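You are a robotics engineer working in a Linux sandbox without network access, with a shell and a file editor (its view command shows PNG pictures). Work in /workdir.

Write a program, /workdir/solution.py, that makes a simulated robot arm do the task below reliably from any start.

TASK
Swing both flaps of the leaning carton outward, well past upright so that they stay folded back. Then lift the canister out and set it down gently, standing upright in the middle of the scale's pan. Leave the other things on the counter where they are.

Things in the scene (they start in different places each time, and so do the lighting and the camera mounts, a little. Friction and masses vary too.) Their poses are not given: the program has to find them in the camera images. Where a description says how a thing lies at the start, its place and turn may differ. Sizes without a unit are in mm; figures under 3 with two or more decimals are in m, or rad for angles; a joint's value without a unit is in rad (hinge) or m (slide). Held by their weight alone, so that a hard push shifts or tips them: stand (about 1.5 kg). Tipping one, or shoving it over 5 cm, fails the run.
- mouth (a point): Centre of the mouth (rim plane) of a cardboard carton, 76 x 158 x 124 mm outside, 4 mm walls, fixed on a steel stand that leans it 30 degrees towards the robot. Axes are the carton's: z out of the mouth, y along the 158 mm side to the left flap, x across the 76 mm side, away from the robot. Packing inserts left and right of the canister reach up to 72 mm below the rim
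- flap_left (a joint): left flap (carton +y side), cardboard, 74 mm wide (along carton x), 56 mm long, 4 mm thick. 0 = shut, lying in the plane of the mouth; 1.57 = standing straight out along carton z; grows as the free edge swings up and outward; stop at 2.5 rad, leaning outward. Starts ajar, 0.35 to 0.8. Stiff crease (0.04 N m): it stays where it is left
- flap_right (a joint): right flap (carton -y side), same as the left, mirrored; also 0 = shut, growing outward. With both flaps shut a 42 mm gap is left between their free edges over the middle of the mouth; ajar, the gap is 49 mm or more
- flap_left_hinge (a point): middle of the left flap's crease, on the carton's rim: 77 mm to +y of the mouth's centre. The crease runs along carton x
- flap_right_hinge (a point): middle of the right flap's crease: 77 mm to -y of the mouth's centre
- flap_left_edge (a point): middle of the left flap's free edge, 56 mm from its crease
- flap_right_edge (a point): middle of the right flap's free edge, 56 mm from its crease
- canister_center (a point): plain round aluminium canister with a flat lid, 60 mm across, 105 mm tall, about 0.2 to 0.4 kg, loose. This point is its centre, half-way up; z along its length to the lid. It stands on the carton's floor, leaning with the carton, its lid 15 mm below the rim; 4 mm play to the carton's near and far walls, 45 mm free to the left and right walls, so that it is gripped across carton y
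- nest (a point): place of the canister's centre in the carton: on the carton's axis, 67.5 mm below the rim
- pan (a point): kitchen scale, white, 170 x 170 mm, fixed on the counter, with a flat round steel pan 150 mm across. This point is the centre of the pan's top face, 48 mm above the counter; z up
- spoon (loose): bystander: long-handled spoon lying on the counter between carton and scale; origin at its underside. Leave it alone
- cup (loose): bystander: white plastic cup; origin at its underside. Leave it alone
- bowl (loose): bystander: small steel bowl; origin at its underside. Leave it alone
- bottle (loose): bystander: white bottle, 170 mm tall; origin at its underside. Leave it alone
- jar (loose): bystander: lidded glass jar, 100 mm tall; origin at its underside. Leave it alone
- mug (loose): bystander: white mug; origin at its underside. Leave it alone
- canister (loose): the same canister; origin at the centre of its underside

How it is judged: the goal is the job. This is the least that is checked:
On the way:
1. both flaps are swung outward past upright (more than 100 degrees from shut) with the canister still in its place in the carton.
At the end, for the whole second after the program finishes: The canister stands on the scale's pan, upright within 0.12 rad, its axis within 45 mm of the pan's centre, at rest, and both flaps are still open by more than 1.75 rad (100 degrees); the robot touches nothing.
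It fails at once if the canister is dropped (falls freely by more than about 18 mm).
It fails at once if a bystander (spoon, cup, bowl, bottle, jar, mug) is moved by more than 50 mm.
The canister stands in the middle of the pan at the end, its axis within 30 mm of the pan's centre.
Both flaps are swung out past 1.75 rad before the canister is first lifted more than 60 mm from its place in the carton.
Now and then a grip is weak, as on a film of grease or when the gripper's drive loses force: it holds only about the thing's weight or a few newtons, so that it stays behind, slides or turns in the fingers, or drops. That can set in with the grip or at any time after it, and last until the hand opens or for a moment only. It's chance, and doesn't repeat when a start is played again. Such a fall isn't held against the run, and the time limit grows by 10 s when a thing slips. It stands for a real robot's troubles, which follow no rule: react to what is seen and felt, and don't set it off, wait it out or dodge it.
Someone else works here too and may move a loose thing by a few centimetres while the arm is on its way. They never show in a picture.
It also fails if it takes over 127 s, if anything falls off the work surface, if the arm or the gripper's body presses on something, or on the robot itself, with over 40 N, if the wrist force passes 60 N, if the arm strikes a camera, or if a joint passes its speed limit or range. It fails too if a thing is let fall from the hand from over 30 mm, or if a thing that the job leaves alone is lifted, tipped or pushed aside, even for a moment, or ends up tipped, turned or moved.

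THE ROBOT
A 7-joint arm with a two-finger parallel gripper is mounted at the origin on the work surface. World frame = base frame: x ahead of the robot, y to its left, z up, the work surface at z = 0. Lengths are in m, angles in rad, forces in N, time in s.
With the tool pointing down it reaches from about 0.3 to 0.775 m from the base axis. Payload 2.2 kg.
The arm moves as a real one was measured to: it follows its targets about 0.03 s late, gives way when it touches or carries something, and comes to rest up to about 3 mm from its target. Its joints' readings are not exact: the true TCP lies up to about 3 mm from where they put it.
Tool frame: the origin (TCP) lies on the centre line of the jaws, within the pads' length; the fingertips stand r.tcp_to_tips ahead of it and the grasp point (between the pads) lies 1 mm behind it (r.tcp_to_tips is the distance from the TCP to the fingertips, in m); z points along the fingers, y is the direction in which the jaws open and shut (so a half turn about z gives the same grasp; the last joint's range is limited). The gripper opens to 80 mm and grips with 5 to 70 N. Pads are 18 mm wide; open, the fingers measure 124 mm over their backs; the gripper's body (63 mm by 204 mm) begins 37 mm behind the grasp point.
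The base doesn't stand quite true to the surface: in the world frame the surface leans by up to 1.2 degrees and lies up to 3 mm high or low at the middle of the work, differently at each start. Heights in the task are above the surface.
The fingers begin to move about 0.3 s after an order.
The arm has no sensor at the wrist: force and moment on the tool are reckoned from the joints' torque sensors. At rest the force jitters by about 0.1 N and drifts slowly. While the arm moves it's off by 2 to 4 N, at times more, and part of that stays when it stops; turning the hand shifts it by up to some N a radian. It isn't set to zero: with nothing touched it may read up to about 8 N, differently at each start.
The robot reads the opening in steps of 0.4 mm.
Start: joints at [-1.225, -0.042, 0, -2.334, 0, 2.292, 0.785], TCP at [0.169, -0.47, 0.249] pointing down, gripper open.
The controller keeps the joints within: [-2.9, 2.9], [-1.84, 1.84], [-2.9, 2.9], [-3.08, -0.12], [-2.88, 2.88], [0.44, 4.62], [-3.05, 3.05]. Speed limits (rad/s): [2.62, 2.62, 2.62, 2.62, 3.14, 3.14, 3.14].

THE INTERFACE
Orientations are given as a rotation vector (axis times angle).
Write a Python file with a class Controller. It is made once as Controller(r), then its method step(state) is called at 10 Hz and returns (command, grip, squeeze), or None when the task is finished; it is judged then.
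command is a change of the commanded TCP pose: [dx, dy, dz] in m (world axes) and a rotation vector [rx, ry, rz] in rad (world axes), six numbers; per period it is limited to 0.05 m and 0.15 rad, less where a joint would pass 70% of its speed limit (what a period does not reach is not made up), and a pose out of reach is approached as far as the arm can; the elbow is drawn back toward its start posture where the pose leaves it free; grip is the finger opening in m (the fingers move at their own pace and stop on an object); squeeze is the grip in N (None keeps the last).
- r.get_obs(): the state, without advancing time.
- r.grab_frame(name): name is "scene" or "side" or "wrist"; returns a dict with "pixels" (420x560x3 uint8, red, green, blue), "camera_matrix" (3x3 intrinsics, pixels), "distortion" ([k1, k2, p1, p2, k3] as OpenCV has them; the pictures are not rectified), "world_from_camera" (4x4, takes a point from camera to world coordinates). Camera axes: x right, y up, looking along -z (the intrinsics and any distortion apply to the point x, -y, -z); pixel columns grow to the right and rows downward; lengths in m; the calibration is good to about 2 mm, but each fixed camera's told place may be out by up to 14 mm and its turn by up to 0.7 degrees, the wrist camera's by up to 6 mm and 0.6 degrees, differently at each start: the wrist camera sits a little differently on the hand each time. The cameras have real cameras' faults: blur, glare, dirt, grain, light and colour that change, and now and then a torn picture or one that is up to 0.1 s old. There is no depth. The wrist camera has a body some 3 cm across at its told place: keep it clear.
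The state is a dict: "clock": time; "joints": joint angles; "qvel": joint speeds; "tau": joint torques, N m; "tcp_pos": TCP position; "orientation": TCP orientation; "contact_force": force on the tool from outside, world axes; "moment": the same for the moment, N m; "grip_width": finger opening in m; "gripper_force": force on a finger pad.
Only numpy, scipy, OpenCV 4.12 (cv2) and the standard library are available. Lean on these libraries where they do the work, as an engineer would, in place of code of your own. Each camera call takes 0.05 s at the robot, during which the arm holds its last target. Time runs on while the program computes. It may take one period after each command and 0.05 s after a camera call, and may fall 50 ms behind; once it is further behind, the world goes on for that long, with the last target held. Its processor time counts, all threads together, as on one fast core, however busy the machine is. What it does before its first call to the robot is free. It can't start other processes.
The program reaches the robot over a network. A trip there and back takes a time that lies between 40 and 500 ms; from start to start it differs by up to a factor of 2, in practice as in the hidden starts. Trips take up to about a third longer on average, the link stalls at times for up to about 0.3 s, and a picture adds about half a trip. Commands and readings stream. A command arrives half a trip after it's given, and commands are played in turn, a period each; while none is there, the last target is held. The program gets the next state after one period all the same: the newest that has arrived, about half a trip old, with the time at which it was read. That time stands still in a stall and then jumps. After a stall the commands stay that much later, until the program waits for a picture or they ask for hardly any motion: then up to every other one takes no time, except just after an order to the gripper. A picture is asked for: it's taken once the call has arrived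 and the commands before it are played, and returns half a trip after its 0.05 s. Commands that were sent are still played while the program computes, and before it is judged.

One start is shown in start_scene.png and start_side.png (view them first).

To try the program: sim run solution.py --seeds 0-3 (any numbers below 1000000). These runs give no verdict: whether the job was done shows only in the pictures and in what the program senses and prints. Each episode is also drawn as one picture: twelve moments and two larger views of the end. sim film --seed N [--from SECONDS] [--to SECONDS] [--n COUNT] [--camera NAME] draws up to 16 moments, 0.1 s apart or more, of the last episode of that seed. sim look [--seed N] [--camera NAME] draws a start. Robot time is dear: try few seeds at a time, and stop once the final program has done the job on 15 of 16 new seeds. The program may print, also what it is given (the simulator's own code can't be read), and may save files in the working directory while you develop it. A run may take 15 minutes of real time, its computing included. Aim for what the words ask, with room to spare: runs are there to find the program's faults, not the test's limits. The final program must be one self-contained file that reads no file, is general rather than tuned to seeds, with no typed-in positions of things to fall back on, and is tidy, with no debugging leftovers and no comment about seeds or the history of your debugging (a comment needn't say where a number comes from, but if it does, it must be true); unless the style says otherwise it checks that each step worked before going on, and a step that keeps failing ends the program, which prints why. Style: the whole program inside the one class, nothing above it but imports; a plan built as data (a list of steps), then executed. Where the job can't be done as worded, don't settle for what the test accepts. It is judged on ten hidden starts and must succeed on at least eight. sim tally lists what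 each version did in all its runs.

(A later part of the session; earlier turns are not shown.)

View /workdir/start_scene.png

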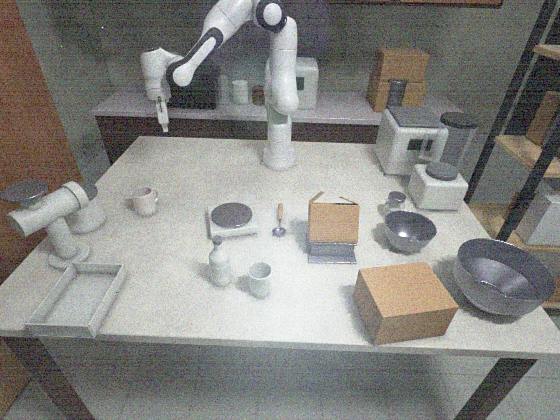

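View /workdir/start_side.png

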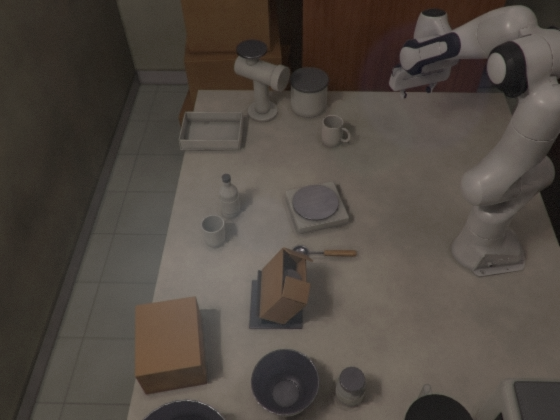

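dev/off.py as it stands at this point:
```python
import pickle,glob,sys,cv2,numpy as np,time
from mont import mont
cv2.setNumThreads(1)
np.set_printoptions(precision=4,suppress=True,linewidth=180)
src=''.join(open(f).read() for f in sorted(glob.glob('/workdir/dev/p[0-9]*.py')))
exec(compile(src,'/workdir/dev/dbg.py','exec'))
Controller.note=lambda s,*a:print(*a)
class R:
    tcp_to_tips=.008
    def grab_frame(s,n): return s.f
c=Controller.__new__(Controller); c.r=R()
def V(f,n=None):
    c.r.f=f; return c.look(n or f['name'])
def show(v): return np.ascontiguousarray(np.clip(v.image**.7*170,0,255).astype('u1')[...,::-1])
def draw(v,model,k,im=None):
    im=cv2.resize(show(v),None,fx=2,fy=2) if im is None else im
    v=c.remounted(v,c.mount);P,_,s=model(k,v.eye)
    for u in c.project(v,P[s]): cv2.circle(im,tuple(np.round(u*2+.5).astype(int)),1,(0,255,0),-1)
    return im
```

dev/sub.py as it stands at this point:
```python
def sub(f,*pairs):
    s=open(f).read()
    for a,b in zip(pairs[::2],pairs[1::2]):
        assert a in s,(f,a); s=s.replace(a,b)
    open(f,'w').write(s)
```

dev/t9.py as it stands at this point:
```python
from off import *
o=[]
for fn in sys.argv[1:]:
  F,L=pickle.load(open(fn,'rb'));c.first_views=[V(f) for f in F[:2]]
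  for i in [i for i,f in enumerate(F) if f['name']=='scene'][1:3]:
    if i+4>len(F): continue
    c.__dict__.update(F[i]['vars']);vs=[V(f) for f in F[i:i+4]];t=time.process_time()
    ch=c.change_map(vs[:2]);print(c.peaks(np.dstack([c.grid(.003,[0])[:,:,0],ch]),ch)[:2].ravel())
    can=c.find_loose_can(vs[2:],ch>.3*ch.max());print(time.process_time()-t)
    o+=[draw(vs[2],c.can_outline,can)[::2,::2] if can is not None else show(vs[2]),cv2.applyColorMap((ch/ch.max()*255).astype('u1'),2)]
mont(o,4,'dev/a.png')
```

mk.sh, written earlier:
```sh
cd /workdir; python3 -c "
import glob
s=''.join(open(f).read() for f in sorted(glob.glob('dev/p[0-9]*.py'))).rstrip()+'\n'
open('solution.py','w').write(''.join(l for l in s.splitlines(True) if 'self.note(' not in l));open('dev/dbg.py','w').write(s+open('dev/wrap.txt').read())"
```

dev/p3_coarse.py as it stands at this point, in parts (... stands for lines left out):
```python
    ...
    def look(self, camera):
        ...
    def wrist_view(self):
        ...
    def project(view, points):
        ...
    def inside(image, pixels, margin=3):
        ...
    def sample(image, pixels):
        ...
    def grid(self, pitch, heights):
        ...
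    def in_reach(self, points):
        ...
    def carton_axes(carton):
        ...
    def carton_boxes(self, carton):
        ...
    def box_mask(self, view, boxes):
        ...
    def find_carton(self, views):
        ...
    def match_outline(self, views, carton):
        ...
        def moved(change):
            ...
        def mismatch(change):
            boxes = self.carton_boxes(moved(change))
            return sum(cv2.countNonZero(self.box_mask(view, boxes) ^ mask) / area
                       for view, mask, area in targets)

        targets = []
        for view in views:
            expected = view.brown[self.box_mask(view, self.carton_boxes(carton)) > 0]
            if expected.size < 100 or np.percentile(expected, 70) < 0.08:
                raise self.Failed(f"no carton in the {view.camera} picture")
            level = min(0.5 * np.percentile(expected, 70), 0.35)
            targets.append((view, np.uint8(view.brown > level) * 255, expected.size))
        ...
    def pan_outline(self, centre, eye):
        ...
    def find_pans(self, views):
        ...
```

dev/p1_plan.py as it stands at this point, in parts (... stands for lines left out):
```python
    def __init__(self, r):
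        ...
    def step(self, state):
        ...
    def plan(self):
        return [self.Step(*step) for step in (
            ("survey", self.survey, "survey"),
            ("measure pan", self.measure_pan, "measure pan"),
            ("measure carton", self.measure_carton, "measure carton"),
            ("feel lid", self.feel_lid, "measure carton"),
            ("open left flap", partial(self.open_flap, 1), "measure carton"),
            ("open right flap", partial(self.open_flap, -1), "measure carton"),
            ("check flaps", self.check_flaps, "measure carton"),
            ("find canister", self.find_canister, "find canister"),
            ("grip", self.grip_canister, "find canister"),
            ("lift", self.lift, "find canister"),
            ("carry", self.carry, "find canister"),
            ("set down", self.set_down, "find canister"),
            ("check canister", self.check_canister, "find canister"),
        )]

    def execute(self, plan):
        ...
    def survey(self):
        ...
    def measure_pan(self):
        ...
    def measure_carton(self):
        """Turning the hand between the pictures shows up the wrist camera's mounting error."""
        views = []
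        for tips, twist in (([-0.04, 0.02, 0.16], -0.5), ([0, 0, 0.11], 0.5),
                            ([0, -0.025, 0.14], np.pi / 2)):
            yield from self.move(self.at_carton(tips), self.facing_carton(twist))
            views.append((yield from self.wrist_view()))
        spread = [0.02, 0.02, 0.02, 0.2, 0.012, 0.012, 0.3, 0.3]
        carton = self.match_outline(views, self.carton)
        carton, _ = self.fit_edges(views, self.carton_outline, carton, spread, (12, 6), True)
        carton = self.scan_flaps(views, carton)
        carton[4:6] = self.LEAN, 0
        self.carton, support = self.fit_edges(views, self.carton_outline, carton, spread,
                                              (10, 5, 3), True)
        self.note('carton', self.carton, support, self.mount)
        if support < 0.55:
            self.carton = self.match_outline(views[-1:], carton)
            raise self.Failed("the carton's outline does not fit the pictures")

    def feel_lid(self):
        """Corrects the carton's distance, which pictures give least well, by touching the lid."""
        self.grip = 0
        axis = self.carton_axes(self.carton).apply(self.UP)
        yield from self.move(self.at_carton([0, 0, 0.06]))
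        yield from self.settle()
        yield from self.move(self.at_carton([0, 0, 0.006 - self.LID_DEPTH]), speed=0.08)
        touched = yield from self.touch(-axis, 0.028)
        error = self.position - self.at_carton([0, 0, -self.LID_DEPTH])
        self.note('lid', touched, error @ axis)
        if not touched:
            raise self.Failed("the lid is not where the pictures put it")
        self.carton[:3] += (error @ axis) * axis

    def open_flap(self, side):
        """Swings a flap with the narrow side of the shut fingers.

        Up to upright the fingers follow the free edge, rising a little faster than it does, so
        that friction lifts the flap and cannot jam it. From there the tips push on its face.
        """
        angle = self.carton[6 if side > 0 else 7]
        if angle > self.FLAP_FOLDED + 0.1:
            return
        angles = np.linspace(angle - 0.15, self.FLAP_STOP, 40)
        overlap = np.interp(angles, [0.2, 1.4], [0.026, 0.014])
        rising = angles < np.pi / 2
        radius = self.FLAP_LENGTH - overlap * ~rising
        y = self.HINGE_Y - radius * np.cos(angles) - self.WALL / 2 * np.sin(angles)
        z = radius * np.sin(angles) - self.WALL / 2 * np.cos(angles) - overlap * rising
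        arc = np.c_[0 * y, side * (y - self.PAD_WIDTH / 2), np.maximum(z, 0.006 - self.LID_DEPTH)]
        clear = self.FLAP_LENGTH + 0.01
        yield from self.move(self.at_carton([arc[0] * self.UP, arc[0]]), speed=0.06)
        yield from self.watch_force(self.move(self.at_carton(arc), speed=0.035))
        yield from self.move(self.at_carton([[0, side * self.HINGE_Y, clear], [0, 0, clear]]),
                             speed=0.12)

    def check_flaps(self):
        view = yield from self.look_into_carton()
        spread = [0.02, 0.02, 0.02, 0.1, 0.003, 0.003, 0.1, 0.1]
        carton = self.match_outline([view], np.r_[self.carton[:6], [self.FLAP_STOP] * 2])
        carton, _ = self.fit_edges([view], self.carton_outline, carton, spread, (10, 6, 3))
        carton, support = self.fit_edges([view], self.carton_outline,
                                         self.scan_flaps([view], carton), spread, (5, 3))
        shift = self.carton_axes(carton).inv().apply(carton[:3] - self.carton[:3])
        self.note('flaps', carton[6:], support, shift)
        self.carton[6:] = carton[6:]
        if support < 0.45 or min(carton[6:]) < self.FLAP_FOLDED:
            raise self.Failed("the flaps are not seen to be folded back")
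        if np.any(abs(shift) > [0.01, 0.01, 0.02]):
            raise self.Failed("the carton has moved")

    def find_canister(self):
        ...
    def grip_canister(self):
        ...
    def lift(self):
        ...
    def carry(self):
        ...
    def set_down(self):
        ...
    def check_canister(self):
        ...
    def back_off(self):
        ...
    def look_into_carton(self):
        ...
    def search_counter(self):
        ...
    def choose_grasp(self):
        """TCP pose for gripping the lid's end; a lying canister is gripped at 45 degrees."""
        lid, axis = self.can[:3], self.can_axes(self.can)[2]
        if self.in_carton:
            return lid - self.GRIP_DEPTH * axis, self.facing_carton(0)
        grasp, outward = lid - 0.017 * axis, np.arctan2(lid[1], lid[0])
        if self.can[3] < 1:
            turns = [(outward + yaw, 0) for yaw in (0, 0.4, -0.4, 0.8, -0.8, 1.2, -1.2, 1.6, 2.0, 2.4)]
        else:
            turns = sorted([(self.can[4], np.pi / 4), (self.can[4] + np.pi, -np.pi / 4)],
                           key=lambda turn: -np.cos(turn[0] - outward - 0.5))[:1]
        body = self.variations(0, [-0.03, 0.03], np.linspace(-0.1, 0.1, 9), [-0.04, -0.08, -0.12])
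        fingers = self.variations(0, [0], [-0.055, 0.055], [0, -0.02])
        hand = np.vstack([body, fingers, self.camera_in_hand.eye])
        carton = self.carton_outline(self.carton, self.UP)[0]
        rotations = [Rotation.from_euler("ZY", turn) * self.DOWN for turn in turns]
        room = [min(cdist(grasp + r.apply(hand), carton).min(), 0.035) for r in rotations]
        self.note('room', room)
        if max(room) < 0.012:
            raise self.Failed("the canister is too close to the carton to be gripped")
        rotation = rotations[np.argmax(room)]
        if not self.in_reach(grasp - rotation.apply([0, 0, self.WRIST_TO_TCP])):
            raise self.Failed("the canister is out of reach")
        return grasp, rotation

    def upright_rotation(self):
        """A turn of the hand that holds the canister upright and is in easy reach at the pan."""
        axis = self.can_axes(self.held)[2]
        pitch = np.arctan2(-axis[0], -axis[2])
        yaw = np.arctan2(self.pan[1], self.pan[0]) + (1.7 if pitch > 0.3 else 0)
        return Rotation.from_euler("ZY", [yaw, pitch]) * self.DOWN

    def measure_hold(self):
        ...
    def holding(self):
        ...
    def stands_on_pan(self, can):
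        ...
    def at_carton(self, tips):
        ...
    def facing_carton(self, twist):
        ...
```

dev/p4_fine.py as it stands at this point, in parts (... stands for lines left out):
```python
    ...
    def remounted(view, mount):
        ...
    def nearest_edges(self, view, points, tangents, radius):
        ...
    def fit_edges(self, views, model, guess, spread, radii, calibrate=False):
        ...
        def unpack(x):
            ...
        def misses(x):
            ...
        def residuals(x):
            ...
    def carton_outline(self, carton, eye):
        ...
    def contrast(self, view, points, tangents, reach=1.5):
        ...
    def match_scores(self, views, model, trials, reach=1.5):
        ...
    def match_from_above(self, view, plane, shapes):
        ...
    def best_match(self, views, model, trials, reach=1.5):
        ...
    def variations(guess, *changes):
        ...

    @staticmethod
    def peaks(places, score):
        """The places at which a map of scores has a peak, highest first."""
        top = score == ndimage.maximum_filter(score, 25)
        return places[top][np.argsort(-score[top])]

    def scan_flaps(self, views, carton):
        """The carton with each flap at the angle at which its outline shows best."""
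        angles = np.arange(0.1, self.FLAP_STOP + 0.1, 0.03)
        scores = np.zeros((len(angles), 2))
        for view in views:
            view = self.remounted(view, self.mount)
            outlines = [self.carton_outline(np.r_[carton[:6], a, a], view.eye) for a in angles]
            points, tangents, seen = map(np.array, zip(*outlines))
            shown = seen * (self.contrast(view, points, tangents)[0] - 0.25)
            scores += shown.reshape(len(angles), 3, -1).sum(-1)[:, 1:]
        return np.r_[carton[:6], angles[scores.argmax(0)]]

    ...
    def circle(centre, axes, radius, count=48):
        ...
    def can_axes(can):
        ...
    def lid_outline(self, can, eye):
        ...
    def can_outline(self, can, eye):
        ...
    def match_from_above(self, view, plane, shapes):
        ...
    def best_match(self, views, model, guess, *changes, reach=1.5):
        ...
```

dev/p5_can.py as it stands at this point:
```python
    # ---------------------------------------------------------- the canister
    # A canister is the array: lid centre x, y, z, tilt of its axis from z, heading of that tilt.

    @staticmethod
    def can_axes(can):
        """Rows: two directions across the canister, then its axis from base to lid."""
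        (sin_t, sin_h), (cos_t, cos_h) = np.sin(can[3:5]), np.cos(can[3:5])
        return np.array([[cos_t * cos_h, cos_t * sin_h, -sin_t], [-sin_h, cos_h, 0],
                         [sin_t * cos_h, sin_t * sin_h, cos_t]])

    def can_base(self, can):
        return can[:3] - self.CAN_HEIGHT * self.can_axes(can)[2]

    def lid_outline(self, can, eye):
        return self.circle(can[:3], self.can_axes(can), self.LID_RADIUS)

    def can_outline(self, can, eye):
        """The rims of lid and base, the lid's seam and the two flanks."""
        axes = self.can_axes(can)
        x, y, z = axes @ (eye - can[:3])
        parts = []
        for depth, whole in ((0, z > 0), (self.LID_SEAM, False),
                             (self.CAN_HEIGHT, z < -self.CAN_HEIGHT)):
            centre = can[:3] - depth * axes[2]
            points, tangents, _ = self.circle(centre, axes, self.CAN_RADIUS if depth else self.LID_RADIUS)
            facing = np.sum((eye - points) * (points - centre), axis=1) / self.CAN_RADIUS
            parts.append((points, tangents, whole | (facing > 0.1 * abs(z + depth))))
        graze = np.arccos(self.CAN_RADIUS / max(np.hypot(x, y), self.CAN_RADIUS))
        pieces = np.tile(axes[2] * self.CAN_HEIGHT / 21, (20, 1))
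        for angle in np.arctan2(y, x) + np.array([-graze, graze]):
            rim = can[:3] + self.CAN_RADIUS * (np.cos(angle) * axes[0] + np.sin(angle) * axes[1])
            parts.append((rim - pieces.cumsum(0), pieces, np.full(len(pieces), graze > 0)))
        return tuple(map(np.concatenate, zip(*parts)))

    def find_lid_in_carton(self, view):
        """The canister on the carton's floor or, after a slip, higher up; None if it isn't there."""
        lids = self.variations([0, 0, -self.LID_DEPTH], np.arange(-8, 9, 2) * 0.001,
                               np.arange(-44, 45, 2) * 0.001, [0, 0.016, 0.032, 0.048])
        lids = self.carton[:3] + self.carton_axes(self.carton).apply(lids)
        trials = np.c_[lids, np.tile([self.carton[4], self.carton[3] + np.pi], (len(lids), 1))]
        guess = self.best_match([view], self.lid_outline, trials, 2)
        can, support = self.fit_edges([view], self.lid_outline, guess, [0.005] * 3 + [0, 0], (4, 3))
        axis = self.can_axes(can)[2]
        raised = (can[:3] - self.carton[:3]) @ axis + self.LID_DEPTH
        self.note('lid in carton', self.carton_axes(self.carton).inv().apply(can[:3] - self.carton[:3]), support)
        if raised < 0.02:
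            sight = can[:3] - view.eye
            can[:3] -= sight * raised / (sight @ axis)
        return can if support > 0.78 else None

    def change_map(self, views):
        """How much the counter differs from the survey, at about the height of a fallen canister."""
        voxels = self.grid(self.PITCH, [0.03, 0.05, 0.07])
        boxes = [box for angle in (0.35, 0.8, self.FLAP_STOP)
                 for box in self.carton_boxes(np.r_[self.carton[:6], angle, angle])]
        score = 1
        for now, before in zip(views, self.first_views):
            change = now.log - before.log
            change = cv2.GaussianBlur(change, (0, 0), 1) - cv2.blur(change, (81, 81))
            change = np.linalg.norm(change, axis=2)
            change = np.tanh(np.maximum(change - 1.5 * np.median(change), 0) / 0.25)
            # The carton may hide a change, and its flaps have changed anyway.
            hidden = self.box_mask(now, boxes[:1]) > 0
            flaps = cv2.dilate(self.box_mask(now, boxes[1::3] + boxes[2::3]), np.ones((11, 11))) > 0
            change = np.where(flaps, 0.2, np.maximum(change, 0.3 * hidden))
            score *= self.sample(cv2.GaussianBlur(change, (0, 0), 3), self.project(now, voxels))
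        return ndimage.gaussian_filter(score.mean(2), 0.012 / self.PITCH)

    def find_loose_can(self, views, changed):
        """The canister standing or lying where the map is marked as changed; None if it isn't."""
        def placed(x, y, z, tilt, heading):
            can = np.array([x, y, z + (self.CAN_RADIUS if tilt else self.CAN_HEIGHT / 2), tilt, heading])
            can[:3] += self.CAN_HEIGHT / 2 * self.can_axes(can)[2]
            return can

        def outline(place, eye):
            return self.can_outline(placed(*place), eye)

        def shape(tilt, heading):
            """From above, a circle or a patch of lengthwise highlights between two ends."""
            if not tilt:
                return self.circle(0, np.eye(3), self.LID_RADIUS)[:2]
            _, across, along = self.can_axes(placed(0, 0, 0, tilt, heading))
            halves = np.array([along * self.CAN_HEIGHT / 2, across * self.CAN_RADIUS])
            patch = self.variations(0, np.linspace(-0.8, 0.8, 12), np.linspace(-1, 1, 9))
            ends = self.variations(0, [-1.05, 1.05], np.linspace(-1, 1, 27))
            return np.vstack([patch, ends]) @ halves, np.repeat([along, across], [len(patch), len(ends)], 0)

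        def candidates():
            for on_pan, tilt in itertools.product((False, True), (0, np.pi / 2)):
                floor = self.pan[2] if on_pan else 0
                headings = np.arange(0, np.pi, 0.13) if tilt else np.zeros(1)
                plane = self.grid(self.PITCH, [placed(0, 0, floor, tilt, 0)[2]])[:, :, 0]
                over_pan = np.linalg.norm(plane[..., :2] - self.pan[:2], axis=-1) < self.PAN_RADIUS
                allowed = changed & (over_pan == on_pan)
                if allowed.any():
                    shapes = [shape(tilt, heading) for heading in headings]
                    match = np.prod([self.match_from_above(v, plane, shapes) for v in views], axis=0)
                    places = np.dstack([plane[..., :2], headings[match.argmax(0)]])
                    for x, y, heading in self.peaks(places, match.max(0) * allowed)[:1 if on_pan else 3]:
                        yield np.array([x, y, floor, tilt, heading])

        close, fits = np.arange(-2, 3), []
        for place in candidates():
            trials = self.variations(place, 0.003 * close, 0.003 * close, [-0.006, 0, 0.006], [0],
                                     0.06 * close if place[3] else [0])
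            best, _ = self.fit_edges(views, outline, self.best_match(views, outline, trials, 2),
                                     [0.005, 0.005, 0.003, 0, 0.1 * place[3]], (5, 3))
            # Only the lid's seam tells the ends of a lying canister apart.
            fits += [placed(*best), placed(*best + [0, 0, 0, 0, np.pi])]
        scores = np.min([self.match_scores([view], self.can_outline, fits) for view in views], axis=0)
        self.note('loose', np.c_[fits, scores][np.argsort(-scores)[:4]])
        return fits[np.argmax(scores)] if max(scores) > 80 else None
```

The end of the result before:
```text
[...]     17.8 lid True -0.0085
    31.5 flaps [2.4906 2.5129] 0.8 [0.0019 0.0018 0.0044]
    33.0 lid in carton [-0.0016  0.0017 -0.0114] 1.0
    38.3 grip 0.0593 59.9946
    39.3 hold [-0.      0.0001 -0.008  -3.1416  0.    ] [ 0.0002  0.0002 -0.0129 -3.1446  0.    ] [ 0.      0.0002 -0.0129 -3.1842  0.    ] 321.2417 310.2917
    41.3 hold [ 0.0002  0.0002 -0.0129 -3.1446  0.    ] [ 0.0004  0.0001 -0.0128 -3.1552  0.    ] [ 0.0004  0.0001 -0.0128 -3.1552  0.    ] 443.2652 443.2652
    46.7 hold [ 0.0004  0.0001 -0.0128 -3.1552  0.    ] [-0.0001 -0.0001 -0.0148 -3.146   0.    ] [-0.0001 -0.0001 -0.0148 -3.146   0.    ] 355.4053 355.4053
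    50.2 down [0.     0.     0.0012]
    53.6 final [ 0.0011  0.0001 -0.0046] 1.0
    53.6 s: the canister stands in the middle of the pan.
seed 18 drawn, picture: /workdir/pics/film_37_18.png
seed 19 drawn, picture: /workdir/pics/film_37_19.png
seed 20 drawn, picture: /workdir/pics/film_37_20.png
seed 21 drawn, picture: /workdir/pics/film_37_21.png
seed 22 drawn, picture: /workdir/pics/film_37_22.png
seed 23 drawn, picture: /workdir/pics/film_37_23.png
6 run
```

```bash
cd /workdir/dev; python3 -c "
from off import *
F,L=pickle.load(open('../data/r_0c0aca.pkl','rb'));c.mount=np.zeros(6);k=F[3]['vars']['carton'];print(k)
vs=[V(f) for f in F[:6]]
mont([draw(v,c.carton_outline,k)[::2,::2] for v in vs]+[cv2.applyColorMap(np.clip(v.brown*255,0,255).astype('u1'),2) for v in vs[:2]]+[F[1]['pixels'][...,::-1]],3,'b.png')"
```

View /workdir/dev/b.png

```text
[ 0.6307 -0.1046  0.141  -0.4155  0.5236  0.      0.575   0.575 ]
```

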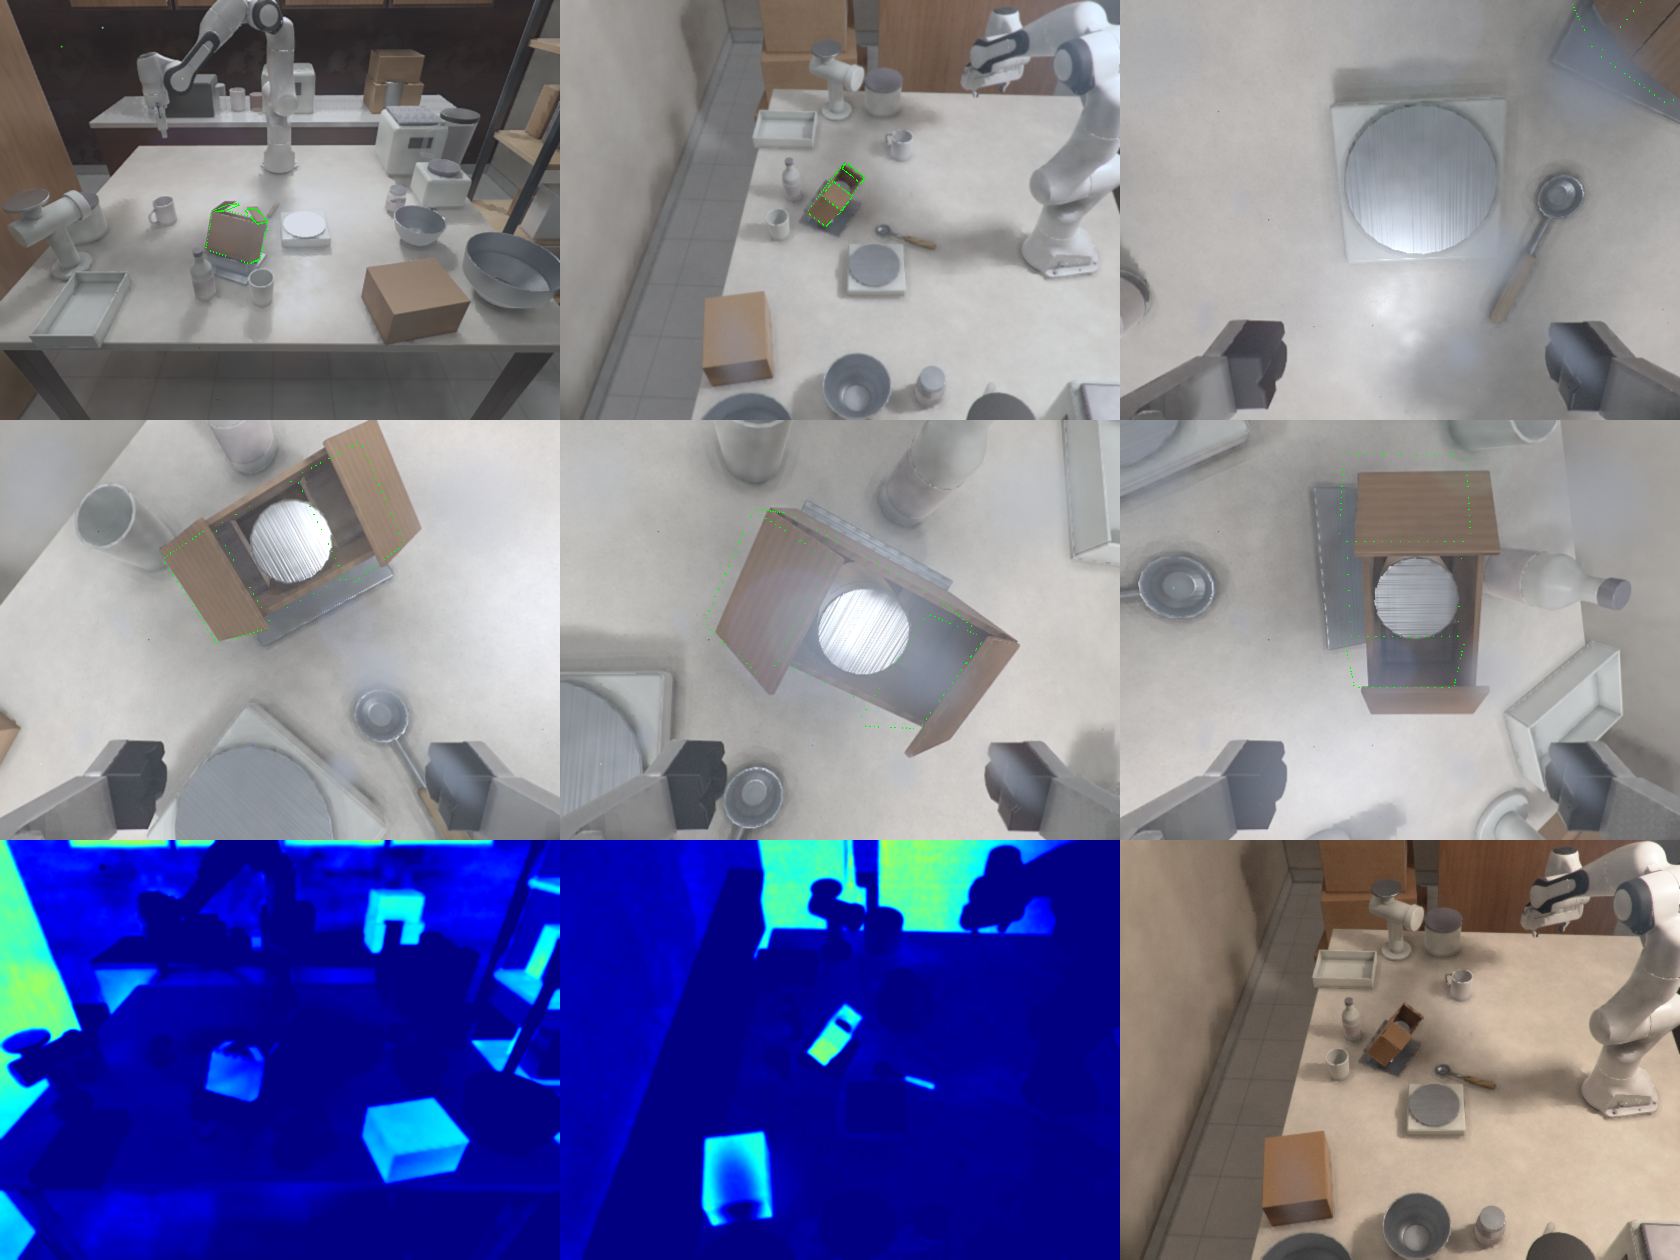

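```bash
cd /workdir; python3 - <<'E'
import sys;sys.path.insert(0,'dev')
from sub import sub
sub('dev/p3_coarse.py',"""            if expected.size < 100 or np.percentile(expected, 70) < 0.08:
                raise self.Failed(f"no carton in the {view.camera} picture")
            level = min(0.5 * np.percentile(expected, 70), 0.35)
""","""            if expected.size < 100:
                raise self.Failed(f"the carton is not in the {view.camera} picture")
            level = np.clip(0.5 * np.percentile(expected, 70), 0.06, 0.35)
""")
s=open('dev/p1_plan.py').read()
a=s.index("        spread = [0.02, 0.02, 0.02, 0.2,");b=s.index("    def feel_lid")
s=s[:a]+'''        self.carton = self.fit_carton(views, self.carton)

'''+s[b:]
a=s.index("        spread = [0.02, 0.02, 0.02, 0.1,");b=s.index("        shift = self.carton_axes(carton)")
s=s[:a]+'''        carton = self.fit_carton([view], self.carton)
'''+s[b:]
a=s.index("        body = self.variations(0");b=s.index("        if not self.in_reach(grasp")
s=s[:a]+"        rotation = self.roomiest(grasp, turns)\n"+s[b:]
open('dev/p1_plan.py','w').write(s)
sub('dev/p1_plan.py',"carton[6:], support, shift","carton[6:], shift","support < 0.45 or min(carton","min(carton",
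"""[0, 0, clear]]),
                             speed=0.12)
""","""[0, 0, clear]]),
                             speed=0.12)
        self.carton[flap] = self.FLAP_STOP
""","""        angle = self.carton[6 if side > 0 else 7]
        if angle > self.FLAP_FOLDED + 0.1:""","""        flap = 6 if side > 0 else 7
        if self.carton[flap] > self.FLAP_FOLDED + 0.1:""","np.linspace(angle - 0.15","np.linspace(self.carton[flap] - 0.15",
"[-0.04, 0.02, 0.16]","[-0.02, 0.01, 0.165]","[0, 0, 0.11]","[0, 0, 0.12]","[0, -0.025, 0.14]","[0, -0.015, 0.145]",
"""        return Rotation.from_euler("ZY", [yaw, pitch]) * self.DOWN
""","""        return self.roomiest(self.pan + (self.CAN_HEIGHT - 0.015) * self.UP,
                             [(yaw + turn, pitch) for turn in (0, 0.4, -0.4, 0.8, -0.8, 1.2, -1.2)])

    def roomiest(self, position, turns):
        \"\"\"The first of the turns (yaw, pitch) that keeps the hand well clear of the carton, or the best.\"\"\"
        body = self.variations(0, [-0.03, 0.03], np.linspace(-0.1, 0.1, 15), [-0.04, -0.06, -0.08, -0.1])
        fingers = self.variations(0, [0], [-0.055, 0.055], [0, -0.02])
        hand = np.vstack([body, fingers, self.camera_in_hand.eye + [0.015, 0, 0]])
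        carton = self.carton_outline(self.carton, self.UP)[0]
        rotations = [Rotation.from_euler("ZY", turn) * self.DOWN for turn in turns]
        room = [min(cdist(position + r.apply(hand), carton).min(), 0.035) for r in rotations]
        self.note('room', np.array(room))
        if max(room) < 0.015:
            raise self.Failed("the carton leaves the hand no room")
        return rotations[np.argmax(room)]
""")
sub('dev/p4_fine.py',"    def scan_flaps(",'''    def fit_carton(self, views, rough):
        """The carton in wrist pictures; several pictures correct the camera's mount as well.

        The fit starts from the carton's colour and, in case glare spoils that, from its edges.
        """
        calibrate = len(views) > 1
        spread = np.r_[[0.02] * 3, 0.2, [0.012 if calibrate else 0.003] * 2, 0.3, 0.3]
        span = np.arange(-4, 5) * 0.007
        shifts = self.carton_axes(rough).apply(self.variations(0, span, span, [-0.015, 0, 0.015]))
        trials = np.array([rough + np.r_[shift, yaw, np.zeros(4)]
                           for shift in shifts for yaw in (-0.07, 0, 0.07)])
        fits = []
        for start in (partial(self.match_outline, views, rough),
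                      partial(self.best_match, views, self.carton_outline, trials, 5)):
            carton, _ = self.fit_edges(views, self.carton_outline, start(), spread, (12, 6), calibrate)
            carton = self.scan_flaps(views, carton)
            carton[4:6] = rough[4:6]
            carton, support = self.fit_edges(views, self.carton_outline, carton, spread,
                                             (10, 5, 3), calibrate)
            self.note('carton', carton, support, self.mount)
            fits.append((support, carton, self.mount))
            if support > 0.72:
                break
        support, carton, self.mount = max(fits, key=lambda fit: fit[0])
        if support < 0.5:
            raise self.Failed("the carton's outline does not fit the pictures")
        return carton

    def scan_flaps(''')
sub('dev/p5_can.py',"""            # Only the lid's seam tells the ends of a lying canister apart.
            fits += [placed(*best), placed(*best + [0, 0, 0, 0, np.pi])]
""","""            ends = placed(*best), placed(*best + [0, 0, 0, 0, np.pi])
            fits.append(max(ends, key=partial(self.seam_darkness, views)))
""","    def change_map(",'''    def seam_darkness(self, views, can):
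        """How dark a line crosses a lying canister near its lid: only that tells its ends apart."""
        down, across, axis = self.can_axes(can)
        angles = np.linspace(-0.8, 0.8, 15)[:, None]
        arc = can[:3] + self.CAN_RADIUS * (np.sin(angles) * across - np.cos(angles) * down)
        band = arc - (self.LID_SEAM + np.arange(-8, 9) * 0.001)[:, None, None] * axis
        shades = [self.sample(view.log, self.project(self.remounted(view, self.mount), band))
                  for view in views]
        profiles = np.median(np.mean(shades, axis=3), axis=2)
        return ndimage.black_tophat(profiles, (1, 7)).max(1).sum()

    def change_map(''')
E
sh dev/mk.sh;python3 dev/t9.py data/r_392e79.pkl | head -3
cat > dev/t11.py <<'E'
from off import *
from multiprocessing import Pool
def smear(f,blobs):
    im=f['pixels'].astype('f4');Y,X=np.mgrid[:420,:560];m=0
    for x,y,r in blobs: m=np.maximum(m,.8*np.exp(-.5*((X-x)**2+(Y-y)**2)/r**2))
    m=m[...,None];w=np.median(im,(0,1))*[.95,1,1.12]
    return {**f,'pixels':np.clip(im*(1-m)+m*(.35*cv2.GaussianBlur(im,(0,0),5)+.65*w),0,255).astype('u1')}
def job(a):
    fn,n=a;rng=np.random.default_rng(abs(hash(fn))%1000+n)
    F,L=pickle.load(open(fn,'rb'));sup=[]
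    Controller.note=lambda s,*a:sup.append(round(float(a[2]),2)) if a[0] in('carton','lid in carton','pan','final') else None
    b=[(rng.uniform(170,400),rng.uniform(80,300),rng.uniform(25,60)) for i in range(3)] if n else []
    W=lambda tag:[f for f in F if f['tag']==tag]
    out=''
    try:
        c.mount=np.zeros(6)
        v=V(smear(W('measure pan')[0],b));p,q=c.fit_edges([v],c.pan_outline,c.find_pans([v])[0],[.02]*3,(10,5,3));out+='pan %.2f %.0f '%(q,1e3*np.linalg.norm(p-F[3]['vars']['pan']))
        fs=W('measure carton')[:3];k=c.fit_carton([V(smear(f,b)) for f in fs],fs[0]['vars']['carton']);out+=str(k[[0,1,2,3,6,7]].round(3))
        if W('check flaps'):
            f=W('check flaps')[0];c.__dict__.update(f['vars']);c.carton[6:]=2.5;out+=str(c.fit_carton([V(smear(f,b))],c.carton)[6:].round(2))
            f=W('find canister')[0];l=c.find_lid_in_carton(V(smear(f,b)));out+=' NOLID' if l is None else ' lid %.1f'%(1e3*np.linalg.norm(l-W('lift')[0]['vars']['can']))
            for f in W('grip')[:1]+W('lift')[:1]+W('set down')[:1]:
                c.__dict__.update(f['vars']);c.r.f=smear(f,b);c.r.get_obs=lambda:f['st'];c.camera_in_hand=None;list(c.measure_hold());out+=' (%.0f %.2f)'%(c.held[2]*1e3,abs(c.held[3])-np.pi)
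            for f in W('check canister')[:1]:
                c.r.f=smear(f,b);c.travel=lambda *a:iter(());list(c.check_canister())
    except c.Failed as e: out+=' FAIL '+str(e)
    return '%s %d %s %s'%(fn[7:13],n,out,sup)
with Pool(4) as p:
    for r in p.map(job,[(fn,n) for fn in sorted(glob.glob('data/r_*'))[:16] for n in range(3)]): print(r)
E
OMP_NUM_THREADS=1 python3 dev/t11.py
```

```text
[ 0.785  -0.052   0.      0.6808  0.773  -0.196   0.      0.6005]
loose [[  0.7374   0.0118   0.0317   1.5708   2.247  141.6649]
 [  0.8448  -0.0289   0.1137   0.       0.      62.8923]
multiprocessing.pool.RemoteTraceback: 
"""
Traceback (most recent call last):
  File "/workdir/dev/t11.py", line 17, in job
    v=V(smear(W('measure pan')[0],b));p,q=c.fit_edges([v],c.pan_outline,c.find_pans([v])[0],[.02]*3,(10,5,3));out+='pan %.2f %.0f '%(q,1e3*np.linalg.norm(p-F[3]['vars']['pan']))
        ~~~~~^^^^^^^^^^^^^^^^^^^^^^^
  File "/workdir/dev/t11.py", line 6, in smear
    m=m[...,None];w=np.median(im,(0,1))*[.95,1,1.12]
      ~^^^^^^^^^^
TypeError: 'int' object is not subscriptable
"""

The above exception was the direct cause of the following exception:

Traceback (most recent call last):
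  File "/workdir/dev/t11.py", line 29, in <module>
    for r in p.map(job,[(fn,n) for fn in sorted(glob.glob('data/r_*'))[:16] for n in range(3)]): print(r)
             ~~~~~^^^^^^^^^^^^^^^^^^^^^^^^^^^^^^^^^^^^^^^^^^^^^^^^^^^^^^^^^^^^^^^^^^^^^^^^^^^^^
TypeError: 'int' object is not subscriptable
```

```bash
cd /workdir; python3 - <<'E'
import sys;sys.path.insert(0,'dev')
from sub import sub
s=open('dev/p5_can.py').read()
a=s.index("    def seam_darkness");b=s.index("    def change_map(")
s=s[:a]+'''    def orient_by_seam(self, views, place):
        """Shifts and turns a lying canister so that its seam is on the darkest line across it."""
        down, across, axis = self.can_axes(place)
        angles = np.linspace(-0.8, 0.8, 15)[:, None]
        arc = place[:3] + self.CAN_RADIUS * (np.sin(angles) * across - (1 + np.cos(angles)) * down)
        offsets = np.arange(-60, 61) * 0.001
        band = arc + offsets[:, None, None] * axis
        shades = [self.sample(view.log, self.project(self.remounted(view, self.mount), band))
                  for view in views]
        darkness = ndimage.black_tophat(np.median(np.mean(shades, axis=3), axis=2), (1, 7))
        seam = offsets[darkness.sum(0).argmax()]
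        shift = seam - np.sign(seam) * (self.CAN_HEIGHT / 2 - self.LID_SEAM)
        return place + np.r_[shift * axis, 0, np.pi * (seam < 0)]

'''+s[b:]
open('dev/p5_can.py','w').write(s)
sub('dev/p5_can.py',"""            ends = placed(*best), placed(*best + [0, 0, 0, 0, np.pi])
            fits.append(max(ends, key=partial(self.seam_darkness, views)))
""","""            fits.append(placed(*best))
""","""                        yield np.array([x, y, floor, tilt, heading])
""","""                        place = np.array([x, y, floor, tilt, heading])
                        yield self.orient_by_seam(views, place) if tilt else place
""","heading of that tilt.\n","heading of that tilt.\n    # A place is the same with the point of the surface under the canister's centre for the lid.\n")
sub('dev/t11.py',";m=0\n",";m=0.*X\n")
E
sh dev/mk.sh;python3 dev/t9.py data/r_392e79.pkl | head -3;OMP_NUM_THREADS=1 python3 dev/t11.py
```

```text
[ 0.785  -0.052   0.      0.6808  0.773  -0.196   0.      0.6005]
loose [[  0.8131  -0.0826   0.0317   1.5708   5.3882 195.292 ]
 [  0.8448  -0.0289   0.1137   0.       0.      62.8923]
0453c7 0 pan 0.83 0 [ 0.651 -0.139  0.151  0.177  0.561  0.481][2.54 2.42] lid 0.0 (-6 0.01) (-6 0.01) (-6 -0.01) [0.83, 0.89, 0.98, 1.0]
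0453c7 1 pan 0.77 4 [ 0.651 -0.139  0.152  0.177  0.561  0.48 ][2.54 2.42] lid 0.0 (-6 0.01) (-6 0.00) (-6 -0.00) [0.83, 0.96, 0.98, 1.0]
0453c7 2 pan 0.81 4 [ 0.651 -0.139  0.152  0.177  0.565  0.48 ][2.54 2.42] lid 0.0 (-6 0.01) (-6 0.01) (-6 -0.00) [0.82, 0.89, 0.98, 1.0]
0c0aca 0 pan 0.94 0 [ 0.627 -0.112  0.161 -0.396  0.764  0.822] [0.89]
0c0aca 1 pan 0.96 0 [ 0.627 -0.112  0.161 -0.395  0.763  0.822] [0.13, 0.9]
0c0aca 2 pan 0.90 0 [ 0.627 -0.112  0.161 -0.396  0.763  0.821] [0.89]
197b6c 0 pan 0.92 0 [ 0.515  0.11   0.156 -0.222  0.792  0.463][2.44 2.54] lid 0.0 (-11 -0.01) (-11 0.01) [0.81, 0.89, 1.0, 0.96]
197b6c 1 pan 0.83 0 [ 0.515  0.11   0.156 -0.223  0.792  0.462][2.44 2.54] lid 0.0 (-11 -0.02) (-12 0.01) [0.81, 0.89, 0.98, 0.96]
197b6c 2 pan 0.77 1 [ 0.515  0.11   0.156 -0.222  0.791  0.463][2.44 2.54] lid 0.0 (-11 -0.02) (-12 0.01) [0.8, 0.87, 1.0, 0.96]
2198bd 0 pan 0.79 0 [ 0.442 -0.107  0.163  0.255  0.696  0.814][2.54 2.47] lid 0.0 (-11 -0.02) [0.78, 0.9, 1.0]
2198bd 1 pan 0.81 1 [ 0.442 -0.107  0.163  0.255  0.696  0.814][2.53 2.47] lid 0.0 (-11 -0.02) [0.78, 0.9, 1.0]
2198bd 2 pan 0.79 5 [ 0.442 -0.107  0.163  0.255  0.697  0.814][2.53 2.47] lid 0.0 (-11 -0.03) [0.78, 0.9, 1.0]
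219a3d 0 pan 1.00 0 [ 0.524  0.132  0.159 -0.398  0.592  0.527][2.5  2.51] lid 0.0 (-13 0.00) (-13 0.01) (-16 0.01) [0.88, 0.8, 1.0, 1.0]
219a3d 1 pan 0.98 0 [ 0.524  0.132  0.159 -0.399  0.592  0.529][2.5  2.52] lid 0.0 (-13 0.00) (-13 0.01) (-13 0.00) [0.88, 0.8, 1.0, 1.0]
219a3d 2 pan 0.98 0 [ 0.524  0.132  0.159 -0.398  0.591  0.531][2.5  2.51] lid 0.0 (-13 0.00) (-13 0.01) (-17 0.01) [0.86, 0.83, 1.0, 1.0]
392e79 0 pan 0.98 0 [ 0.484  0.133  0.161 -0.019  0.819  0.767][2.5  2.49] lid 0.0 (-11 0.02) [0.81, 0.87, 1.0]
392e79 1 pan 0.98 0 [ 0.484  0.133  0.161 -0.018  0.821  0.765][2.5  2.49] lid 0.0 (-11 0.02) [0.8, 0.85, 1.0]
392e79 2 pan 0.98 0 [ 0.484  0.134  0.161 -0.019  0.817  0.768][2.5 2.5] lid 0.0 (-11 0.02) [0.81, 0.85, 1.0]
5195fb 0 pan 0.71 0 [ 0.571 -0.178  0.16   0.043  0.509  0.63 ][2.49 2.5 ] lid 0.0 (-12 -0.00) (-12 -0.00) [0.89, 0.9, 1.0, 0.96]
5195fb 1 pan 0.79 3 [ 0.571 -0.178  0.161  0.043  0.507  0.632][2.48 2.51] lid 0.0 (-12 -0.00) (-12 -0.00) [0.88, 0.89, 1.0, 0.94]
5195fb 2 pan 0.83 1 [ 0.571 -0.178  0.16   0.043  0.51   0.631][2.48 2.51] lid 0.1 (-12 -0.00) (-12 -0.00) [0.89, 0.9, 1.0, 0.94]
586fcd 0 pan 0.92 0 [ 0.581  0.183  0.156 -0.022  0.514  0.761][2.5  2.48] lid 0.0 (-9 -0.01) (-9 -0.01) (-8 0.00) [0.83, 0.88, 0.96, 1.0]
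586fcd 1 pan 0.92 1 [ 0.581  0.183  0.156 -0.022  0.511  0.761][2.48 2.5 ] lid 0.0 (-9 -0.01) (-9 -0.01) (-8 0.00) [0.86, 0.89, 0.96, 0.96]
586fcd 2 pan 0.90 0 [ 0.581  0.183  0.156 -0.022  0.512  0.761][2.5  2.48] lid 0.0 (-9 -0.01) (-9 -0.01) (-8 0.00) [0.82, 0.88, 0.96, 1.0]
802486 0 pan 0.88 0 [ 0.588 -0.254  0.158  0.286  0.716  0.617][2.45 2.49] lid 0.0 (-9 -0.00) (-9 0.01) [0.81, 0.87, 0.98, 1.0]
802486 1 pan 0.88 0 [ 0.588 -0.254  0.158  0.286  0.715  0.618][2.45 2.49] lid 0.0 (-9 -0.00) (-9 0.01) [0.82, 0.87, 0.98, 0.98]
802486 2 pan 0.85 0 [ 0.588 -0.254  0.158  0.285  0.716  0.618][2.44 2.49] lid 0.0 (-9 -0.01) (-9 0.02) [0.82, 0.87, 0.98, 0.96]
ba8cc2 0 pan 0.96 0 [ 0.48  -0.307  0.16  -0.382  0.429  0.459][2.42 2.5 ] lid 0.0 (-11 -0.00) (-11 -0.01) (-11 0.00) [0.84, 0.81, 1.0, 1.0]
ba8cc2 1 pan 0.92 0 [ 0.48  -0.307  0.16  -0.382  0.429  0.459][2.42 2.5 ] lid 0.0 (-11 -0.00) (-11 -0.01) (-11 0.01) [0.86, 0.82, 1.0, 1.0]
ba8cc2 2 pan 0.94 0 [ 0.48  -0.307  0.16  -0.382  0.428  0.46 ][2.42 2.5 ] lid 0.0 (-11 -0.00) (-11 -0.00) (-11 0.00) [0.84, 0.84, 1.0, 1.0]
dc077e 0 pan 0.77 0 [ 0.57  -0.174  0.154 -0.268  0.665  0.757][2.46 2.51] lid 0.0 (-9 0.02) (-9 0.01) (-9 -0.00) [0.84, 0.89, 1.0, 1.0]
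dc077e 1 pan 0.81 3 [ 0.57  -0.174  0.154 -0.269  0.665  0.757][2.46 2.51] lid 0.1 (-9 0.01) (-9 0.01) (-9 -0.00) [0.84, 0.89, 1.0, 1.0]
dc077e 2 pan 0.79 3 [ 0.57  -0.174  0.153 -0.268  0.665  0.757][2.46 2.51] lid 0.0 (-9 0.01) (-9 0.01) (-9 -0.00) [0.84, 0.89, 0.98, 1.0]
f7f02f 0 pan 0.98 0 [ 0.554 -0.159  0.156  0.247  0.634  0.749][2.53 2.43] lid 0.0 (-9 -0.01) (-9 0.01) [0.87, 0.9, 0.98, 0.94]
f7f02f 1 pan 0.92 0 [ 0.554 -0.159  0.156  0.247  0.634  0.749][2.53 2.43] lid 0.0 (-9 -0.01) (-9 0.01) [0.85, 0.9, 1.0, 0.9]
f7f02f 2 pan 0.90 0 [ 0.554 -0.159  0.156  0.247  0.635  0.749][2.53 2.43] lid 0.0 (-9 -0.01) (-9 0.00) [0.87, 0.9, 0.98, 0.9]
```

```bash
cd /workdir; python3 - <<'E'
import sys;sys.path.insert(0,'dev')
from sub import sub
sub('dev/p4_fine.py',"        fits = []\n        for start","        fits, mount = [], self.mount\n        for start",
"""            fits.append((support, carton, self.mount))
""","""            fits.append((support, carton, self.mount))
            self.mount = mount
""","support, carton, self.mount = max(","support, carton, mount = max(","""not fit the pictures")
""","""not fit the pictures")
        self.mount = mount
""")
E
sh dev/mk.sh
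inj(){ (cat dev/dbg.py; echo "TAG,A,B,ORDER=$1"; cat dev/inj.txt) > dev/inj.py; }
cat > dev/lay.txt <<'E'
B2=Controller
class Controller(B2):
    once=True
    def carry(s):
        if s.once:
            s.once=False;s.in_carton=False
            R=Rotation.from_euler('ZY',[YAW,PITCH])*s.DOWN
            yield from s.travel(np.array([SPOT[0],SPOT[1],.097*np.cos(PITCH)+.03*abs(np.sin(PITCH))+.01]),R)
            yield from s.touch(-s.UP,.03); s.held=None
            yield from s.set_fingers(.08); yield from s.wait(1)
            raise s.Failed('injected')
        yield from super().carry()
E
lay(){ (cat dev/dbg.py; echo "SPOT,YAW,PITCH=$1"; cat dev/lay.txt) > dev/inj.py; }
inj "'lift',1,7,(0.064,60)"; sim run dev/inj.py --seeds 18 | cut -c1-190
inj "'lift',22,45,(0,5)"; sim run dev/inj.py --seeds 24 | cut -c1-190
lay "(.42,.24),0.,-1.0"; sim run dev/inj.py --seeds 14 | cut -c1-190
```

```text
seed 18: ran (69.68 s, 4.51 s of it while the program computed)
  peaks (forces smoothed over 0.04 s; joint_speed as a share of its limit): {'wrist_N': 13.23, 'joint_speed': 0.53}
  printed:
    data/r_3916e3.pkl
    5.4 pan [0.5219 0.097  0.0489] 0.9375
    12.6 carton [ 1.1464 -0.2536 -0.7307 -0.391   0.5219 -0.0013  1.4608  1.3685] 0.5294 [ 0.0023 -0.0009 -0.0001  0.0026  0.0044  0.0011]
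    12.6 carton [ 0.6271 -0.1127  0.1612 -0.3989  0.5325  0.0067  0.7793  0.8124] 0.8352 [-0.0013 -0.0024 -0.0008  0.0015 -0.0006 -0.0019]
    20.7 lid True -0.0096
    33.5 carton [ 0.6319 -0.1137  0.1585 -0.4028  0.5334  0.0069  2.4829  2.4836] 0.8 [-0.0013 -0.0024 -0.0008  0.0015 -0.0006 -0.0019]
    33.5 flaps [2.4829 2.4836] [0.0028 0.0009 0.0048]
    35.3 lid in carton [-0.0022  0.0005 -0.0176] 1.0
    40.5 grip 0.0593 60.0009
    41.7 hold [-0.     -0.0001 -0.008  -3.1416  0.    ] [-0.0003 -0.0002 -0.0124 -3.1822  0.    ] [ 0.0005  0.0002 -0.0131 -3.1443  0.    ] 215.3653 243.2453
    43.7 s: 'lift' failed: the canister has left the fingers
    47.8 lid in carton [-0.0019  0.0012 -0.0171] 1.0
    53.3 grip 0.0593 60.0012
    54.3 hold [-0.     -0.0001 -0.008  -3.1416  0.    ] [-0.0002 -0.     -0.0118 -3.1585  0.    ] [ 0.      0.0001 -0.012  -3.153   0.    ] 235.8554 243.9957
    56.2 hold [-0.0002 -0.     -0.0118 -3.1585  0.    ] [ 0.0001  0.0001 -0.0123 -3.1371  0.    ] [ 0.      0.0001 -0.012  -3.1341  0.    ] 362.4822 361.756
    57.6 room [0.035 0.035 0.035 0.035 0.035 0.035 0.035]
    61.2 hold [ 0.0001  0.0001 -0.0123 -3.1371  0.    ] [-0.0005  0.0002 -0.0119 -3.1299  0.    ] [-0.0005  0.0002 -0.0119 -3.1299  0.    ] 444.4254 444.4254
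    64.5 down [0.     0.     0.0044]
    68.1 final [0.0006 0.0015 0.0017] 0.7708
    68.1 s: the canister stands in the middle of the pan.
seed 18 drawn, picture: /workdir/pics/film_38_18.png
1 run
seed 24: ran (107.8 s, 10.24 s of it while the program computed)
  peaks (forces smoothed over 0.04 s; joint_speed as a share of its limit): {'wrist_N': 12.68, 'joint_speed': 0.77}
  printed:
    data/r_5d25ac.pkl
    5.3 pan [0.6824 0.1065 0.0529] 0.7708
    12.8 carton [ 0.4318 -0.2584  0.1472  0.1839  0.5298  0.002   0.4447  0.7444] 0.8883 [ 0.0043  0.0047  0.0016 -0.0009  0.002   0.0009]
    18.2 lid True -0.0018
    31.7 carton [ 0.4344 -0.2592  0.1437  0.193   0.5312  0.0033  2.5677  2.445 ] 0.9357 [ 0.0043  0.0047  0.0016 -0.0009  0.002   0.0009]
    31.7 flaps [2.5677 2.445 ] [ 0.0003 -0.0013 -0.0025]
    33.1 lid in carton [-0.003  -0.0003 -0.0188] 0.9583
    38.6 grip 0.0593 59.9781
    39.5 hold [ 0.     -0.     -0.008  -3.1416  0.    ] [-0.0011  0.0009 -0.0063 -3.1523  0.    ] [-0.0039  0.0009 -0.0038 -3.4107  0.    ] 284.0508 209.1032
    41.4 hold [-0.0011  0.0009 -0.0063 -3.1523  0.    ] [-0.0009  0.0007 -0.0058 -3.1629  0.    ] [-0.001   0.0006 -0.0055 -3.1387  0.    ] 338.6381 342.7429
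    42.9 room [0.035 0.035 0.035 0.035 0.035 0.035 0.035]
    47.3 hold [-0.0009  0.0007 -0.0058 -3.1629  0.    ] [-0.0049  0.0013  0.0069 -3.1588  0.    ] [-0.0039  0.0011 -0.0084 -2.6697  0.    ] 95.5017 177.2087
    52.1 down [ 0.      0.     -0.0018]
    55.8 final [ 0.0052 -0.0246  0.0004] 0.4375
    56.6 final [ 0.0064 -0.0242  0.0021] 0.3542
    56.6 s: 'check canister' failed: the canister is not seen standing in the middle of the pan
    67.8 loose [[  0.7496   0.1255   0.0776   1.5708   0.2235 142.2552]
     [  0.7344   0.0635   0.1105   0.       0.      66.009 ]
     [  0.708   -0.0025   0.0336   1.5708   4.3569  50.4588]
     [  0.705    0.1007   0.1583   0.       0.      10.7878]]
    67.8 room [0.035]
    67.8 s: 'grip' failed: the canister is out of reach
    79.7 loose [[  0.7498   0.1259   0.0784   1.5708   0.2225 137.869 ]
     [  0.7328   0.0592   0.0978   0.       0.      65.2433]
     [  0.7084   0.0015   0.0317   1.5708   4.3434  34.9945]
     [  0.6975   0.1013   0.151    0.       0.      22.9848]]
    79.7 room [0.035]
    79.7 s: 'grip' failed: the canister is out of reach
    91.8 loose [[  0.7496   0.126    0.0782   1.5708   0.2235 139.8613]
     [  0.7368   0.0649   0.1106   0.       0.      79.7756]
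     [  0.7084   0.0008   0.0331   1.5708   4.3362  36.2485]
     [  0.6984   0.1011   0.1517   0.       0.      17.2299]]
    91.8 room [0.035]
    91.8 s: 'grip' failed: the canister is out of reach
    104.0 loose [[  0.7496   0.126    0.0782   1.5708   0.2208 141.24  ]
     [  0.7366   0.0651   0.1106   0.       0.      81.5045]
     [  0.709   -0.0006   0.033    1.5708   4.3518  36.329 ]
     [  0.701    0.1013   0.1567   0.       0.      14.0389]]
    104.0 room [0.035]
    104.0 s: 'grip' failed: the canister is out of reach
    Giving up: 'grip' failed 4 times.
seed 24 drawn, picture: /workdir/pics/film_39_24.png
1 run
seed 14: ran (94.03 s, 4.33 s of it while the program computed)
  peaks (forces smoothed over 0.04 s; joint_speed as a share of its limit): {'wrist_N': 9.63, 'joint_speed': 0.92}
  printed:
    data/r_35c7b9.pkl
    5.3 pan [0.6765 0.2325 0.0526] 0.875
    12.6 carton [ 0.5882 -0.2539  0.1578  0.2858  0.5254 -0.0131  0.7154  0.618 ] 0.8466 [-0.0012 -0.0011 -0.0003  0.0036 -0.0003  0.0021]
    18.1 lid True -0.0051
    31.3 carton [ 0.5909 -0.2537  0.1548  0.2913  0.5268 -0.0144  2.4373  2.4957] 0.9214 [-0.0012 -0.0011 -0.0003  0.0036 -0.0003  0.0021]
    31.3 flaps [2.4373 2.4957] [ 0.0008 -0.0005  0.0011]
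    32.8 lid in carton [-0.0031 -0.0014 -0.018 ] 0.9792
    38.0 grip 0.0593 59.9948
    38.8 hold [ 0.      0.0001 -0.008  -3.1416  0.    ] [ 0.0002  0.0011 -0.0084 -3.1551  0.    ] [ 0.      0.0007 -0.0134 -3.2909  0.    ] 260.4143 165.7392
    40.6 hold [ 0.0002  0.0011 -0.0084 -3.1551  0.    ] [-0.0001  0.0012 -0.0083 -3.1468  0.    ] [-0.0002  0.0012 -0.0082 -3.1435  0.    ] 459.926 455.3139
    50.6 s: 'carry' failed: injected
    62.6 loose [[  0.4059   0.2137   0.0252   1.5708   3.1674 232.1355]
     [  0.5396   0.2615   0.0217   1.5708   1.6491  34.3064]
     [  0.4887   0.2232   0.1122   0.       0.      31.8095]
     [  0.4508   0.234    0.0948   0.       0.      23.297 ]]
    62.6 room [0.035]
    73.4 grip 0.0593 59.8708
    74.2 hold [-0.012   0.     -0.012  -2.3562  0.    ] [-0.0074 -0.0005 -0.02   -2.3605  0.    ] [-0.0074 -0.0005 -0.02   -2.3605  0.    ] 335.6765 335.6765
    76.0 hold [-0.0074 -0.0005 -0.02   -2.3605  0.    ] [-0.0053 -0.0002 -0.0186 -2.3709  0.    ] [-0.0053 -0.0002 -0.0186 -2.3709  0.    ] 287.7 287.7
    78.2 room [0.035 0.035 0.035 0.035 0.035 0.035 0.035]
    82.9 hold [-0.0053 -0.0002 -0.0186 -2.3709  0.    ] [-0.0093  0.0007 -0.0178 -2.3812  0.    ] [-0.0032  0.0005 -0.0024 -2.4572  0.    ] 352.6235 284.921
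    87.1 down [ 0.      0.     -0.0038]
    92.5 final [ 0.0011 -0.001  -0.0079] 1.0
    92.5 s: the canister stands in the middle of the pan.
seed 14 drawn, picture: /workdir/pics/film_40_14.png
1 run
```

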